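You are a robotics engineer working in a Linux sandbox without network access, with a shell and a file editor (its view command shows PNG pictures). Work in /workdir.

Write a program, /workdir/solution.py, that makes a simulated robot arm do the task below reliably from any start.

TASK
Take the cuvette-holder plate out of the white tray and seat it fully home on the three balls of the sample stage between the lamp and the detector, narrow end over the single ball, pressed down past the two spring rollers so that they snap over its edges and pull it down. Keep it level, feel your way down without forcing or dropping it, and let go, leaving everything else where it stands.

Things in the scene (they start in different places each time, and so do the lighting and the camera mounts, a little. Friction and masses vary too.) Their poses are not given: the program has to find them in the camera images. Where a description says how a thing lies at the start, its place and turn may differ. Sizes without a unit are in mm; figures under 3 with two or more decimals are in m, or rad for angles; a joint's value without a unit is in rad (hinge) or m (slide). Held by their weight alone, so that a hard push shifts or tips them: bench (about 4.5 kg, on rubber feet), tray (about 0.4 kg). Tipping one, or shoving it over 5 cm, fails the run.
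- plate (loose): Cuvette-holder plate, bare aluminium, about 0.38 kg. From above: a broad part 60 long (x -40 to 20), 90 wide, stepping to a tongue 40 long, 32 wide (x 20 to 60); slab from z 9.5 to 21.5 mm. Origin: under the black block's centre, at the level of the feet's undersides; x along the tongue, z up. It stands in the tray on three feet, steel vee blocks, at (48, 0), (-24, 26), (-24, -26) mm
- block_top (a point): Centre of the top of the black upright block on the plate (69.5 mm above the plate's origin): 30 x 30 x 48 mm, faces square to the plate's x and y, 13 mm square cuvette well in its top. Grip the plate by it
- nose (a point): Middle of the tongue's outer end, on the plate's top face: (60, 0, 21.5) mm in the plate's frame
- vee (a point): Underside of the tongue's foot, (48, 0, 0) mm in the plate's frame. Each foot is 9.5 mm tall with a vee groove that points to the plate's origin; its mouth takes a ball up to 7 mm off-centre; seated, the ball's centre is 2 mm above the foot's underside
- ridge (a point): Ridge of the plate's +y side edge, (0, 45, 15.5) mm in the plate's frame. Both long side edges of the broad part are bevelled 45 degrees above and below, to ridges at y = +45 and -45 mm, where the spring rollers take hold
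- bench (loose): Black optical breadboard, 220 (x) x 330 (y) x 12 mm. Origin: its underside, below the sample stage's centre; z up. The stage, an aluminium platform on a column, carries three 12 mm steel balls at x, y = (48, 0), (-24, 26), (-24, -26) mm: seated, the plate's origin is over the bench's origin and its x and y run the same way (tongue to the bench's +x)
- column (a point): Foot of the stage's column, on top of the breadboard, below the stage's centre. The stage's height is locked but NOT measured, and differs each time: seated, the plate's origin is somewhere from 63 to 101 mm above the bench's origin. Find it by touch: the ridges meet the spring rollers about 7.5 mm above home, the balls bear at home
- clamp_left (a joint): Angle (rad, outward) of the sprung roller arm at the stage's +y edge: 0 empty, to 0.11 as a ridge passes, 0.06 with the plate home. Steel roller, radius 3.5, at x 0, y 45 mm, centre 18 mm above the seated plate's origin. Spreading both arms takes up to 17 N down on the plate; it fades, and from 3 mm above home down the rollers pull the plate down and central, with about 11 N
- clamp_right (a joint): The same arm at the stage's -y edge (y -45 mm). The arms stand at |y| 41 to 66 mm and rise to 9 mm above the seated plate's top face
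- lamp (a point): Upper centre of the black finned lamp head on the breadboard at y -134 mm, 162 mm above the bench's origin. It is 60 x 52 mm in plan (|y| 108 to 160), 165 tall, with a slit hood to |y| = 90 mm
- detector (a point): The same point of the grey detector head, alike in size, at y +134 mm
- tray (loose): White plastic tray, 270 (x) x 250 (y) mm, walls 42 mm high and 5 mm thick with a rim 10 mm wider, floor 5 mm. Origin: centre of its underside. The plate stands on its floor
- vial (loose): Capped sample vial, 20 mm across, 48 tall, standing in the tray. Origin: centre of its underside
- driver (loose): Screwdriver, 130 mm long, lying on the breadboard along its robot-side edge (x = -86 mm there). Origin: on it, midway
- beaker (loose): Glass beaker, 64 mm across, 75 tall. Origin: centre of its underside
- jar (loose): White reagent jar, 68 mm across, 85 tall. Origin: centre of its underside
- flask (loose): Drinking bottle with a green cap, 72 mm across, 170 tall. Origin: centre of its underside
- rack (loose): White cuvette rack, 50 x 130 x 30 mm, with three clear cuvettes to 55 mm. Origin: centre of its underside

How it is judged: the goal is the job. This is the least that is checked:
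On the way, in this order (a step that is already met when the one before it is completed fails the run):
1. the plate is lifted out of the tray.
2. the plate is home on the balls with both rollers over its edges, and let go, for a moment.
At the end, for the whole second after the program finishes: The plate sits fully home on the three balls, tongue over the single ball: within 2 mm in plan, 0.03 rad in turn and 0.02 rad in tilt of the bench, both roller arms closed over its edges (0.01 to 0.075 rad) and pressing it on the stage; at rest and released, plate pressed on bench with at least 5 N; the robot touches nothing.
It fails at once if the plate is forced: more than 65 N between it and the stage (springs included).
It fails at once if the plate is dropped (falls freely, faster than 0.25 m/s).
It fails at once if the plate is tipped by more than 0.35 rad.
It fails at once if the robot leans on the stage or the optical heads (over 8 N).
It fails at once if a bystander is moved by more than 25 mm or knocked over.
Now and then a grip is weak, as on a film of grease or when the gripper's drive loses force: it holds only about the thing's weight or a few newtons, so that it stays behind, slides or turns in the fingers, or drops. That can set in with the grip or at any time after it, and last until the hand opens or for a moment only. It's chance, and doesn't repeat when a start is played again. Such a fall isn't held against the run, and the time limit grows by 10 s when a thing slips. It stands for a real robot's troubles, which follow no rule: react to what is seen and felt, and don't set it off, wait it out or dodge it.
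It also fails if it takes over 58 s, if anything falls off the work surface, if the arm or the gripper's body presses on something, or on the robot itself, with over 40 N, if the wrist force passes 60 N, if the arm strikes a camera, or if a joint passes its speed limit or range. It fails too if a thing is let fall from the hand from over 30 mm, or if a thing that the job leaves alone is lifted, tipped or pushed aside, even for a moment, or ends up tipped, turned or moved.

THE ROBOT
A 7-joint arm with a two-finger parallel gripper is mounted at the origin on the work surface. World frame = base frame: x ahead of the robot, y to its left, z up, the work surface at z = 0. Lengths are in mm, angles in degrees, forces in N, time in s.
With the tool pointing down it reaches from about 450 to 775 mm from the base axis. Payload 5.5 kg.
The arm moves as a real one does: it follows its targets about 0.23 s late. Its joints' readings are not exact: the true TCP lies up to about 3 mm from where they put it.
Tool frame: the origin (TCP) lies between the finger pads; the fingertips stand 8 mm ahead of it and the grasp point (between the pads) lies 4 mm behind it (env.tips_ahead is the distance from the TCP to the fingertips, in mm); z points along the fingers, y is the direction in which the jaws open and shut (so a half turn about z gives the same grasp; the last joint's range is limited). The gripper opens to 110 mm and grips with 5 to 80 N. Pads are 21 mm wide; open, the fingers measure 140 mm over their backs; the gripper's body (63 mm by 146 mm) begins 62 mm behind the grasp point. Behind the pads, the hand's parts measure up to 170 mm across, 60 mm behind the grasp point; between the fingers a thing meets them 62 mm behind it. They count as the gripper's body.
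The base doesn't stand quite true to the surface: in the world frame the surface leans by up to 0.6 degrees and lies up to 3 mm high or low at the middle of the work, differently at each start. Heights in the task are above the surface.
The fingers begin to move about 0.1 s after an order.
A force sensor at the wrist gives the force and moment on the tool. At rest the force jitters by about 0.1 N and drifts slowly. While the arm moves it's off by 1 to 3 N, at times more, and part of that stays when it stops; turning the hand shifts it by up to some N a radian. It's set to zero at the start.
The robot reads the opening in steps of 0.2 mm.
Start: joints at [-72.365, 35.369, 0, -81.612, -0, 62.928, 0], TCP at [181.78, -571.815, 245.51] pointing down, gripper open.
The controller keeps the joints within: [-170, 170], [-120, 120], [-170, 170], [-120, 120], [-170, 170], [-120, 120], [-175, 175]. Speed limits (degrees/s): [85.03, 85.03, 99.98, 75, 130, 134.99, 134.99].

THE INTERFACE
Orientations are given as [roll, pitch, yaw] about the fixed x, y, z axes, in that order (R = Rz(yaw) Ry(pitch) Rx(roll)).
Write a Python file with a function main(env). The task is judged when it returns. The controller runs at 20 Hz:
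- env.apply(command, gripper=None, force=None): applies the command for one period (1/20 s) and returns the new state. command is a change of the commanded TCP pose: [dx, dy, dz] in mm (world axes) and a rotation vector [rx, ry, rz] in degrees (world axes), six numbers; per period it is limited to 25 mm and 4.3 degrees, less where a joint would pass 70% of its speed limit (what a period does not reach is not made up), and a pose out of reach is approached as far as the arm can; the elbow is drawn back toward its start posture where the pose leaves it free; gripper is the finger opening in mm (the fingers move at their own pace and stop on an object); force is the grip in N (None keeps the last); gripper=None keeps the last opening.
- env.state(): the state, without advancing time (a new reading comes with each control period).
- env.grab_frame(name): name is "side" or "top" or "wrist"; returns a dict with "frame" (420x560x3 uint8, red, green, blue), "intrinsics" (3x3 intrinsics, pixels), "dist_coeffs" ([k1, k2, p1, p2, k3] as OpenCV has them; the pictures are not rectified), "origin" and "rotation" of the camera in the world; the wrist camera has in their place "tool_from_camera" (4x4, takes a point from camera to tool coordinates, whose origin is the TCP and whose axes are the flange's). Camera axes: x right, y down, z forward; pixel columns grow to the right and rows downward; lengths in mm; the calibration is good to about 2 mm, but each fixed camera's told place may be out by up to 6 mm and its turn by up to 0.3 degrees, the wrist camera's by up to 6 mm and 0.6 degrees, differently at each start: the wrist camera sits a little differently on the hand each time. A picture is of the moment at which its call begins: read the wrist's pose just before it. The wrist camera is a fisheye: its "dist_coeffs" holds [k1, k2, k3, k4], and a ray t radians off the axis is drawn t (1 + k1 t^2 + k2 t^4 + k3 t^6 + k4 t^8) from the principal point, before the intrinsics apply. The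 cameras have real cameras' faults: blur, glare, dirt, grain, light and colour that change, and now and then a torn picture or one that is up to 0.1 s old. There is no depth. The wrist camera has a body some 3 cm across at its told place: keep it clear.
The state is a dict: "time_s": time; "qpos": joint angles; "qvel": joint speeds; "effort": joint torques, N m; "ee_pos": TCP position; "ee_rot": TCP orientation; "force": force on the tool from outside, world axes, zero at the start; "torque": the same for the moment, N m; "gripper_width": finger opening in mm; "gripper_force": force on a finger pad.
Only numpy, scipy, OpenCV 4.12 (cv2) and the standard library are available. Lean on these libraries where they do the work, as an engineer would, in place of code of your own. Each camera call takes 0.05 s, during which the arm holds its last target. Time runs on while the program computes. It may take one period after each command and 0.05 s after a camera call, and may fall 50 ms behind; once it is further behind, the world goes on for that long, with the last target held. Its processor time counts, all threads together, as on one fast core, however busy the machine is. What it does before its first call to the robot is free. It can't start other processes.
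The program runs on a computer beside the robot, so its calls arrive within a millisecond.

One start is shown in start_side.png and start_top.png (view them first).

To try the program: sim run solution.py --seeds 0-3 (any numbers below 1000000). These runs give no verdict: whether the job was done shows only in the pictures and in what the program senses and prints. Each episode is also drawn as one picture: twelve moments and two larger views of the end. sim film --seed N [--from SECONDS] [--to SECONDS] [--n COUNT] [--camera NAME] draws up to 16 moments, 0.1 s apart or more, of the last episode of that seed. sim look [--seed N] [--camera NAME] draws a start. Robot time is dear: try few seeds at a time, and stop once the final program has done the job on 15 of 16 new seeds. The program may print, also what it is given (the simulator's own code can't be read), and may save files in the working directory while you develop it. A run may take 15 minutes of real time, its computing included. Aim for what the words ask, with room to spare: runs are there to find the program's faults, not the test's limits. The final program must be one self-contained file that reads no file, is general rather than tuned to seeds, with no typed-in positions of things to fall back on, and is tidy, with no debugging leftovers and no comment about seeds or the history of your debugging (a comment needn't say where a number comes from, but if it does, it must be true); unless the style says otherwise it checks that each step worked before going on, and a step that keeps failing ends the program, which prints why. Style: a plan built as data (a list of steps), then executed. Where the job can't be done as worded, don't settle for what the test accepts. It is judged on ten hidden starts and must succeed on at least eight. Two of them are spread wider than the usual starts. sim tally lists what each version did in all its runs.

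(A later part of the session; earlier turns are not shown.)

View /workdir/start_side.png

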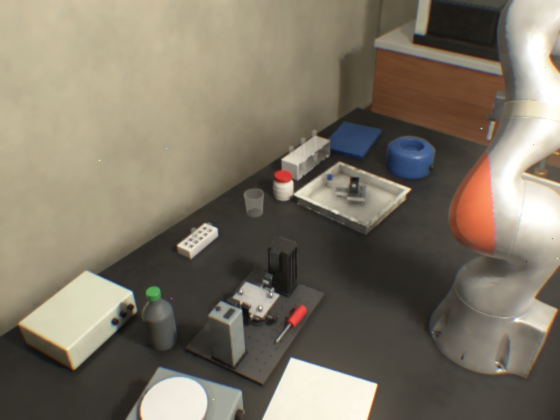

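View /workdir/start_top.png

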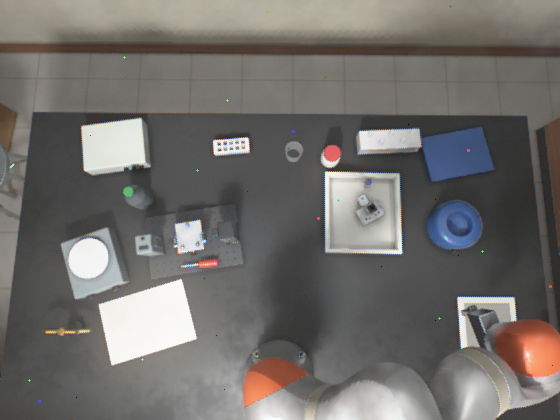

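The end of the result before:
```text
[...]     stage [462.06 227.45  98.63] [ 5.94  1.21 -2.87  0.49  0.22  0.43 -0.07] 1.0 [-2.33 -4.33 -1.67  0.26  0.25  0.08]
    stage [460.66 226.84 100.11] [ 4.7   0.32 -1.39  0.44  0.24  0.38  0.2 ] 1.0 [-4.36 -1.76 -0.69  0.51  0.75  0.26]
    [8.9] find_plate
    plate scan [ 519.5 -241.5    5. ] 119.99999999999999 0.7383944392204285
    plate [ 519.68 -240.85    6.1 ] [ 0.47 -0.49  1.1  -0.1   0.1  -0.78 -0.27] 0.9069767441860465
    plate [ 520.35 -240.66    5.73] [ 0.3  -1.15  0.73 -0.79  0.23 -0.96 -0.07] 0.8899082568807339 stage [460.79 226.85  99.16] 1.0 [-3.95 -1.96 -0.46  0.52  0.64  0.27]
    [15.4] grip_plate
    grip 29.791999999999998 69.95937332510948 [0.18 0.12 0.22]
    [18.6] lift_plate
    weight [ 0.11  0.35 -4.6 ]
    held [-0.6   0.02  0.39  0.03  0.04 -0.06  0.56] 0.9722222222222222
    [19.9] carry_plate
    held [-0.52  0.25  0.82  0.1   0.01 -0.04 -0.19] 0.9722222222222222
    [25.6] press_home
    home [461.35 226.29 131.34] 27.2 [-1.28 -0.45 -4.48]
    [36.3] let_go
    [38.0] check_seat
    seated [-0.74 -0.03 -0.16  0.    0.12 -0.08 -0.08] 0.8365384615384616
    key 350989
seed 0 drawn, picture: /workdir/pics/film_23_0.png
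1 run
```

```bash
cd /workdir; cat > dev/show.py <<'E'
import sys,pickle,numpy as np,cv2
D=pickle.load(open(f'data/run_{sys.argv[1]}.pkl','rb'))
t0,t1=map(float,sys.argv[2:4]); every=int(sys.argv[4]) if len(sys.argv)>4 else 1
np.set_printoptions(precision=2,suppress=True,linewidth=200)
p0=D['log'][0][1]['ee_pos']
for c,s in [l for l in D['log'] if t0<=l[1]['time_s']<=t1][::every]:
    print(f"{s['time_s']:.2f} cmdz {c[2]+p0[2]:.2f}",s['ee_pos'],s['force'],s['torque'],f"{s['gripper_width']:.1f} {s['gripper_force']:.1f}")
E
python3 dev/show.py 350989 29.5 38 2; python3 dev/show.py 350989 16.5 27 4
cat > dev/frames.py <<'E'
import sys,pickle,numpy as np,cv2
D=pickle.load(open(f'data/run_{sys.argv[1]}.pkl','rb'))
W=[];last=-9
for n,s,f in D['frames']:
    if n=='wrist':
        if s['time_s']-last>.3:
            im=f['frame'][...,::-1].copy(); cv2.putText(im,f"{s['time_s']:.1f}",(5,20),0,.7,(0,255,255),2); W.append(im);last=s['time_s']
W=W[int(sys.argv[2]) if len(sys.argv)>2 else 0:][:12]
while len(W)%3: W.append(W[0]*0)
cv2.imwrite('dev/m.png',np.vstack([np.hstack(W[r:r+3]) for r in range(0,len(W),3)]))
E
python3 dev/frames.py 350989
```

View /workdir/dev/m.png

```text
29.50 cmdz 144.72 [461.19 226.24 145.02] [-1.29 -0.1  -4.36] [-0.01  0.04 -0.01] 29.8 70.0
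29.60 cmdz 144.52 [461.21 226.24 144.84] [-1.34 -0.25 -4.57] [-0.01  0.04 -0.01] 29.8 70.0
29.70 cmdz 144.32 [461.19 226.27 144.64] [-1.13 -0.34 -4.69] [-0.01  0.04 -0.01] 29.8 70.0
29.80 cmdz 144.12 [461.2  226.26 144.43] [-1.32 -0.21 -4.48] [-0.01  0.04 -0.01] 29.8 70.0
29.90 cmdz 143.92 [461.2  226.29 144.24] [-1.21 -0.17 -4.64] [-0.    0.04 -0.01] 29.8 70.0
30.00 cmdz 143.72 [461.18 226.29 144.02] [-1.27 -0.24 -4.59] [-0.01  0.04 -0.01] 29.8 70.0
30.10 cmdz 143.52 [461.23 226.25 143.84] [-1.29 -0.38 -4.33] [-0.01  0.04 -0.01] 29.8 70.0
30.20 cmdz 143.32 [461.23 226.26 143.66] [-1.23 -0.33 -4.47] [-0.01  0.04 -0.01] 29.8 70.0
30.30 cmdz 143.12 [461.21 226.26 143.44] [-1.13 -0.28 -4.47] [-0.01  0.04 -0.01] 29.8 70.0
30.40 cmdz 142.92 [461.21 226.23 143.24] [-1.11 -0.27 -4.43] [-0.    0.04 -0.01] 29.8 70.0
30.50 cmdz 142.72 [461.22 226.28 143.06] [-1.09 -0.24 -4.52] [-0.01  0.03 -0.01] 29.8 70.0
30.60 cmdz 142.52 [461.24 226.26 142.87] [-1.1  -0.43 -4.34] [-0.01  0.03 -0.02] 29.8 70.0
30.70 cmdz 142.32 [461.23 226.21 142.65] [-1.25 -0.21 -4.41] [-0.01  0.03 -0.01] 29.8 70.0
30.80 cmdz 142.12 [461.22 226.26 142.45] [-1.23 -0.26 -4.42] [-0.01  0.04 -0.01] 29.8 70.0
30.90 cmdz 141.92 [461.19 226.26 142.22] [-1.18 -0.33 -4.28] [-0.02  0.04 -0.01] 29.8 70.0
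31.00 cmdz 141.72 [461.21 226.25 142.04] [-1.28 -0.34 -4.18] [-0.02  0.04 -0.01] 29.8 70.0
31.10 cmdz 141.52 [461.23 226.27 141.84] [-1.23 -0.32 -4.17] [-0.01  0.03 -0.01] 29.8 70.0
31.20 cmdz 141.32 [461.22 226.26 141.64] [-1.13 -0.27 -4.29] [-0.01  0.04 -0.01] 29.8 70.0
31.30 cmdz 141.12 [461.21 226.27 141.44] [-1.17 -0.19 -4.29] [-0.01  0.04 -0.  ] 29.8 70.0
31.40 cmdz 140.92 [461.23 226.25 141.25] [-1.19 -0.35 -4.33] [-0.02  0.03 -0.01] 29.8 70.0
31.50 cmdz 140.72 [461.22 226.22 141.06] [-1.4  -0.92 -3.17] [-0.13  0.07 -0.01] 29.8 70.0
31.60 cmdz 140.52 [461.22 226.23 140.89] [-1.94 -1.3  -0.24] [-0.16  0.2  -0.01] 29.8 70.0
31.70 cmdz 140.32 [461.25 226.25 140.78] [-2.54 -1.54  2.99] [-0.21  0.34 -0.01] 29.8 70.0
31.80 cmdz 140.12 [461.24 226.26 140.64] [-3.23 -2.    6.39] [-0.27  0.49  0.  ] 29.8 70.0
31.90 cmdz 139.92 [461.3  226.33 140.51] [-3.56 -1.13  7.49] [-0.13  0.55 -0.01] 29.8 70.0
32.00 cmdz 139.72 [461.33 226.39 140.31] [-3.58 -0.18  8.71] [ 0.03  0.59 -0.01] 29.8 69.9
32.10 cmdz 139.52 [461.36 226.41 140.17] [-3.67  0.03  9.01] [ 0.08  0.6  -0.01] 29.8 69.9
32.20 cmdz 139.32 [461.33 226.42 139.99] [-3.65  0.01  9.12] [ 0.07  0.6  -0.01] 29.8 69.9
32.30 cmdz 139.12 [461.33 226.44 139.78] [-3.57 -0.05  9.22] [ 0.07  0.62 -0.02] 29.8 69.9
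32.40 cmdz 138.92 [461.33 226.41 139.56] [-3.79  0.19  9.3 ] [ 0.07  0.61 -0.02] 29.8 69.9
32.50 cmdz 138.72 [461.32 226.42 139.36] [-3.73  0.27  9.1 ] [ 0.07  0.6  -0.02] 29.8 69.9
32.60 cmdz 138.52 [461.34 226.39 139.15] [-3.6  -0.13  8.11] [ 0.06  0.56 -0.01] 29.8 69.9
32.70 cmdz 138.32 [461.31 226.39 138.92] [-3.19 -0.08  6.68] [ 0.05  0.5  -0.01] 29.8 69.9
32.80 cmdz 138.12 [461.28 226.38 138.68] [-3.05 -0.19  5.24] [ 0.04  0.44 -0.01] 29.8 70.0
32.90 cmdz 137.92 [461.29 226.38 138.45] [-2.81 -0.19  3.77] [ 0.03  0.38 -0.01] 29.8 70.0
33.00 cmdz 137.72 [461.29 226.33 138.21] [-2.67 -0.32  2.62] [ 0.02  0.33 -0.01] 29.8 70.0
33.10 cmdz 137.52 [461.26 226.32 137.99] [-2.37 -0.13  1.42] [ 0.01  0.27 -0.02] 29.8 70.0
33.20 cmdz 137.32 [461.23 226.31 137.74] [-2.04 -0.27  0.11] [ 0.01  0.23 -0.02] 29.8 70.0
33.30 cmdz 137.12 [461.27 226.28 137.54] [-1.87 -0.21 -0.96] [-0.    0.18 -0.01] 29.8 70.0
33.40 cmdz 136.92 [461.23 226.31 137.34] [-1.73 -0.2  -1.92] [-0.01  0.15 -0.01] 29.8 70.0
33.50 cmdz 136.72 [461.22 226.28 137.1 ] [-1.53 -0.18 -2.75] [-0.01  0.11 -0.02] 29.8 70.0
33.60 cmdz 136.52 [461.21 226.23 136.84] [-1.25 -0.41 -3.96] [-0.01  0.08 -0.01] 29.8 70.0
33.70 cmdz 136.32 [461.2  226.26 136.65] [-1.22 -0.22 -3.85] [-0.04  0.07 -0.01] 29.8 70.0
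33.80 cmdz 136.12 [461.23 226.26 136.46] [-1.19 -0.35 -3.87] [-0.01  0.07 -0.02] 29.8 70.0
33.90 cmdz 135.92 [461.19 226.27 136.24] [-1.13 -0.44 -4.79] [-0.02  0.04 -0.02] 29.8 70.0
34.00 cmdz 135.72 [461.18 226.21 136.  ] [-1.02 -0.52 -5.57] [-0.02  0.01 -0.02] 29.8 70.0
34.10 cmdz 135.52 [461.2  226.23 135.8 ] [-0.94 -0.43 -6.65] [-0.03 -0.02 -0.02] 29.8 70.0
34.20 cmdz 135.32 [461.15 226.21 135.56] [-0.77 -0.43 -7.57] [-0.03 -0.06 -0.01] 29.8 70.0
34.30 cmdz 135.12 [461.17 226.21 135.36] [-0.68 -0.46 -8.5 ] [-0.03 -0.09 -0.02] 29.8 70.0
34.40 cmdz 134.92 [461.15 226.18 135.1 ] [-0.41 -0.5  -9.35] [-0.04 -0.13 -0.01] 29.8 70.0
34.50 cmdz 134.72 [461.13 226.19 134.9 ] [ -0.27  -0.47 -10.01] [-0.04 -0.15 -0.01] 29.8 70.0
34.60 cmdz 134.52 [461.13 226.17 134.68] [ -0.22  -0.48 -10.77] [-0.02 -0.18 -0.02] 29.8 70.0
34.70 cmdz 134.32 [461.14 226.16 134.48] [ -0.13  -0.04 -11.03] [ 0.04 -0.17 -0.02] 29.8 70.0
34.80 cmdz 134.12 [461.11 226.22 134.27] [ -0.24   0.27 -11.  ] [ 0.09 -0.12 -0.03] 29.8 70.0
34.90 cmdz 133.92 [461.1  226.23 134.07] [ -0.81   0.39 -10.48] [ 0.13  0.   -0.04] 29.8 70.0
35.00 cmdz 133.72 [461.05 226.22 133.87] [ -1.15   0.52 -10.35] [ 0.18  0.15 -0.05] 29.8 70.0
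35.10 cmdz 133.52 [461.01 226.24 133.69] [-1.67  0.75 -9.58] [ 0.24  0.32 -0.06] 29.8 70.0
35.20 cmdz 133.32 [460.96 226.27 133.48] [-2.63  1.02 -8.69] [ 0.26  0.51 -0.07] 29.8 70.0
35.30 cmdz 133.12 [460.91 226.24 133.28] [-3.7   0.83 -6.96] [ 0.24  0.71 -0.1 ] 29.8 70.0
35.40 cmdz 132.92 [460.9  226.25 133.13] [-4.32  0.57 -4.33] [ 0.2   0.9  -0.12] 29.8 70.0
35.50 cmdz 132.72 [460.87 226.3  132.98] [-5.14  0.21 -0.72] [ 0.14  1.09 -0.13] 29.8 70.0
35.60 cmdz 132.52 [460.9  226.29 132.88] [-6.09 -0.12  2.84] [ 0.06  1.29 -0.15] 29.8 70.0
35.70 cmdz 132.32 [460.91 226.31 132.74] [-7.05 -0.62  6.75] [-0.03  1.5  -0.15] 29.8 69.9
35.80 cmdz 132.32 [460.93 226.26 132.64] [-7.78 -1.08 10.83] [-0.14  1.69 -0.17] 29.8 69.9
35.90 cmdz 132.32 [460.94 226.29 132.57] [-8.46 -1.46 13.32] [-0.21  1.81 -0.17] 29.8 69.9
36.00 cmdz 132.32 [460.94 226.28 132.52] [-8.68 -1.71 14.35] [-0.28  1.86 -0.18] 29.8 69.9
36.10 cmdz 132.32 [460.95 226.3  132.53] [-8.76 -1.92 14.97] [-0.31  1.89 -0.17] 29.8 69.9
36.20 cmdz 132.32 [460.98 226.26 132.52] [-8.65 -2.13 14.88] [-0.35  1.87 -0.17] 29.8 69.9
36.30 cmdz 132.32 [460.97 226.25 132.51] [-8.64 -2.15 14.98] [-0.38  1.86 -0.18] 29.8 69.9
36.40 cmdz 132.32 [460.97 226.28 132.51] [-8.58 -2.19 15.07] [-0.39  1.87 -0.17] 29.8 69.9
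36.50 cmdz 132.32 [461.33 226.33 132.36] [-1.25 -0.34  0.19] [-0.01  0.05 -0.01] 41.7 0.0
36.60 cmdz 132.32 [461.32 226.32 132.33] [-1.26 -0.3   0.18] [-0.01  0.06 -0.01] 43.7 0.0
36.70 cmdz 132.32 [461.32 226.31 132.33] [-1.31 -0.36  0.22] [-0.02  0.05 -0.01] 43.9 0.0
36.80 cmdz 133.07 [461.31 226.31 132.34] [-1.3  -0.3   0.12] [-0.02  0.05 -0.01] 43.9 0.0
36.90 cmdz 137.41 [461.3  226.29 132.65] [-1.18 -0.34 -0.16] [-0.01  0.05 -0.  ] 43.9 0.0
37.00 cmdz 147.07 [461.26 226.26 134.46] [-0.82 -0.41 -0.51] [-0.01  0.04 -0.01] 43.9 0.0
37.10 cmdz 160.32 [461.3  226.29 139.46] [-1.16 -0.95 -0.63] [-0.02  0.04 -0.01] 43.9 0.0
37.20 cmdz 174.32 [461.34 226.33 148.09] [-1.05 -1.29 -0.7 ] [-0.02  0.04 -0.01] 43.9 0.0
37.30 cmdz 187.57 [461.47 226.36 159.43] [-1.08 -0.72 -0.8 ] [-0.01  0.04 -0.01] 43.9 0.0
37.40 cmdz 197.24 [461.55 226.41 171.89] [-0.91 -0.65  0.18] [-0.01  0.04 -0.01] 43.9 0.0
37.50 cmdz 201.57 [461.58 226.45 183.52] [-1.07 -1.19  0.28] [-0.02  0.04 -0.01] 43.9 0.0
37.60 cmdz 202.32 [461.57 226.42 192.31] [-1.45 -0.34  0.19] [-0.01  0.04 -0.  ] 43.9 0.0
37.70 cmdz 202.32 [461.51 226.37 197.57] [-1.05 -0.62  0.68] [-0.02  0.05 -0.01] 43.9 0.0
37.80 cmdz 202.32 [461.42 226.36 200.2 ] [-1.42 -0.31  0.37] [-0.01  0.04 -0.01] 43.9 0.0
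37.90 cmdz 202.32 [461.38 226.35 201.41] [-1.46 -0.51  0.58] [-0.01  0.05 -0.01] 43.9 0.0
38.00 cmdz 202.32 [461.36 226.34 201.94] [-1.14 -0.2   0.  ] [-0.01  0.04 -0.01] 43.9 0.0
16.50 cmdz 62.04 [ 519.92 -240.71   75.84] [-0.1  -2.39  0.33] [-0.09  0.03 -0.02] 60.0 0.0
16.70 cmdz 48.77 [ 519.92 -240.74   63.3 ] [-0.7  -2.1   0.05] [-0.09  0.04 -0.02] 60.0 0.0
16.90 cmdz 39.79 [ 519.92 -240.71   50.55] [ 0.53 -2.47 -0.14] [-0.09  0.02 -0.02] 60.0 0.0
17.10 cmdz 38.71 [ 519.86 -240.74   42.07] [ 0.07 -2.35  0.09] [-0.08  0.03 -0.02] 60.0 0.0
17.30 cmdz 38.71 [ 519.83 -240.77   39.37] [-0.48 -2.53 -0.06] [-0.08  0.03 -0.02] 60.0 0.0
17.50 cmdz 38.71 [ 519.88 -240.74   38.85] [-0.34 -2.66 -0.02] [-0.09  0.04 -0.03] 60.0 0.0
17.70 cmdz 38.71 [ 519.84 -240.72   38.71] [-0.31 -2.66 -0.06] [-0.08  0.04 -0.02] 60.0 0.0
17.90 cmdz 38.71 [ 519.86 -240.77   38.72] [-0.35 -2.61 -0.  ] [-0.09  0.03 -0.03] 60.0 0.0
18.10 cmdz 38.71 [ 519.87 -240.74   38.69] [-0.26 -2.71 -0.11] [-0.09  0.03 -0.02] 60.0 0.0
18.30 cmdz 38.71 [ 519.84 -240.73   38.68] [-0.18 -2.69  0.01] [-0.09  0.04 -0.02] 60.0 0.0
18.50 cmdz 38.71 [ 519.87 -240.77   38.73] [-0.27 -2.63  0.24] [-0.12  0.12 -0.02] 29.8 70.0
18.70 cmdz 38.78 [ 519.84 -240.73   38.7 ] [-0.07 -2.64  0.22] [-0.14  0.1  -0.02] 29.8 70.0
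18.90 cmdz 43.61 [ 519.74 -240.67   39.08] [-0.19 -2.59 -5.08] [-0.09  0.04 -0.03] 29.8 70.0
19.10 cmdz 52.48 [ 519.67 -240.7    43.96] [-0.31 -2.64 -4.64] [-0.09  0.03 -0.02] 29.8 70.0
19.30 cmdz 53.71 [ 519.78 -240.72   50.55] [-0.66 -2.41 -4.23] [-0.07  0.04 -0.03] 29.8 70.0
19.50 cmdz 53.71 [ 519.75 -240.68   52.96] [-0.29 -2.44 -4.52] [-0.08  0.04 -0.02] 29.8 70.0
19.70 cmdz 53.71 [ 519.71 -240.7    53.45] [-0.13 -2.37 -4.77] [-0.08  0.04 -0.02] 29.8 70.0
20.05 cmdz 55.12 [ 519.7  -240.66   53.56] [-0.26 -2.43 -4.76] [-0.08  0.03 -0.02] 29.8 70.0
20.25 cmdz 81.47 [ 519.61 -240.59   57.53] [-0.41 -2.53 -6.52] [-0.09  0.04 -0.02] 29.8 70.0
20.45 cmdz 132.76 [ 519.84 -240.79   83.2 ] [-0.86 -1.81 -6.25] [-0.08  0.04 -0.02] 29.8 70.0
20.65 cmdz 185.21 [ 520.42 -241.08  128.62] [ 0.16 -3.08 -5.42] [-0.08  0.04 -0.03] 29.8 70.0
20.85 cmdz 220.68 [ 520.64 -241.21  178.04] [ 0.04 -2.93 -2.63] [-0.08  0.03 -0.02] 29.8 70.0
21.05 cmdz 224.98 [ 520.33 -241.03  211.56] [-0.73 -2.52 -2.8 ] [-0.08  0.04 -0.02] 29.8 70.0
21.25 cmdz 224.98 [ 520.34 -239.5   222.12] [ 0.03 -3.42 -3.86] [-0.16  0.07 -0.02] 29.8 70.0
21.45 cmdz 224.98 [ 524.78 -224.78  224.3 ] [-1.02 -4.36 -4.34] [-0.19  0.08 -0.02] 29.8 70.0
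21.65 cmdz 224.98 [ 533.43 -191.9   224.64] [-0.8  -1.53 -4.45] [-0.1   0.04 -0.02] 29.8 70.0
21.85 cmdz 224.98 [ 541.21 -152.21  224.75] [ 1.08 -2.62 -2.87] [-0.07  0.02 -0.02] 29.8 70.0
22.05 cmdz 224.98 [ 546.18 -111.01  224.76] [-0.95 -2.52 -4.33] [-0.05  0.03 -0.02] 29.8 70.0
22.25 cmdz 224.98 [548.05 -69.71 224.8 ] [-1.92 -2.49 -3.98] [-0.05  0.04 -0.02] 29.8 70.0
22.45 cmdz 224.98 [546.81 -28.68 224.81] [-1.31 -1.05 -4.59] [-0.04  0.03 -0.02] 29.8 70.0
22.65 cmdz 224.98 [542.49  11.79 224.77] [-2.46 -1.63 -3.95] [-0.03  0.02 -0.02] 29.8 70.0
22.85 cmdz 224.98 [535.25  51.51 224.81] [-0.29 -0.87 -5.26] [-0.03  0.03 -0.02] 29.8 70.0
23.05 cmdz 224.98 [525.13  90.21 224.8 ] [-2.75 -1.7  -3.15] [-0.02  0.03 -0.02] 29.8 70.0
23.25 cmdz 224.98 [512.26 127.69 224.82] [-1.5  -1.06 -4.05] [-0.02  0.03 -0.01] 29.8 70.0
23.45 cmdz 224.98 [496.76 163.75 224.87] [-2.06 -0.69 -4.11] [-0.    0.03 -0.01] 29.8 70.0
23.65 cmdz 224.98 [479.31 197.17 224.83] [-2.41  0.16 -5.32] [ 0.05  0.07 -0.01] 29.8 70.0
23.85 cmdz 224.72 [466.57 218.4  224.84] [-1.56  1.41 -4.11] [ 0.1   0.1  -0.02] 29.8 70.0
24.05 cmdz 206.93 [462.5  224.78 223.01] [-1.82  0.48 -3.49] [ 0.01  0.06 -0.01] 29.8 70.0
24.25 cmdz 174.26 [461.83 226.26 204.84] [-0.45  0.01 -3.53] [-0.01  0.04 -0.01] 29.8 70.0
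24.45 cmdz 169.75 [461.55 226.46 180.77] [-1.88 -0.65 -5.55] [-0.01  0.04 -0.01] 29.8 70.0
24.65 cmdz 169.75 [461.33 226.36 171.89] [-1.59 -0.13 -4.7 ] [-0.01  0.04 -0.02] 29.8 70.0
24.85 cmdz 169.75 [461.32 226.4  170.04] [-1.35 -0.23 -4.58] [-0.01  0.05 -0.  ] 29.8 70.0
25.05 cmdz 169.75 [461.32 226.39 169.69] [-1.3  -0.28 -4.48] [-0.01  0.04 -0.01] 29.8 70.0
25.25 cmdz 169.75 [461.33 226.41 169.65] [-1.32 -0.34 -4.47] [-0.01  0.04 -0.01] 29.8 70.0
25.60 cmdz 169.73 [461.31 226.42 169.62] [-1.41 -0.31 -4.46] [-0.01  0.05 -0.01] 29.8 70.0
25.80 cmdz 167.95 [461.31 226.41 169.41] [-1.56 -0.31 -4.35] [-0.01  0.05 -0.01] 29.8 70.0
26.00 cmdz 162.94 [461.31 226.44 167.48] [-1.46 -0.35 -4.12] [-0.01  0.04 -0.01] 29.8 70.0
26.20 cmdz 157.50 [461.31 226.38 163.13] [-1.54 -0.62 -4.78] [-0.02  0.04 -0.01] 29.8 70.0
26.40 cmdz 152.19 [461.28 226.3  157.9 ] [-1.02 -0.86 -4.32] [-0.01  0.04 -0.02] 29.8 70.0
26.60 cmdz 149.47 [461.27 226.29 152.93] [-1.58 -0.25 -4.34] [-0.02  0.04 -0.01] 29.8 70.0
26.80 cmdz 149.32 [461.2  226.28 150.14] [-1.45 -0.54 -4.58] [-0.02  0.04 -0.01] 29.8 70.0
27.00 cmdz 149.32 [461.22 226.24 149.38] [-1.45 -0.38 -4.41] [-0.01  0.05 -0.02] 29.8 70.0
```

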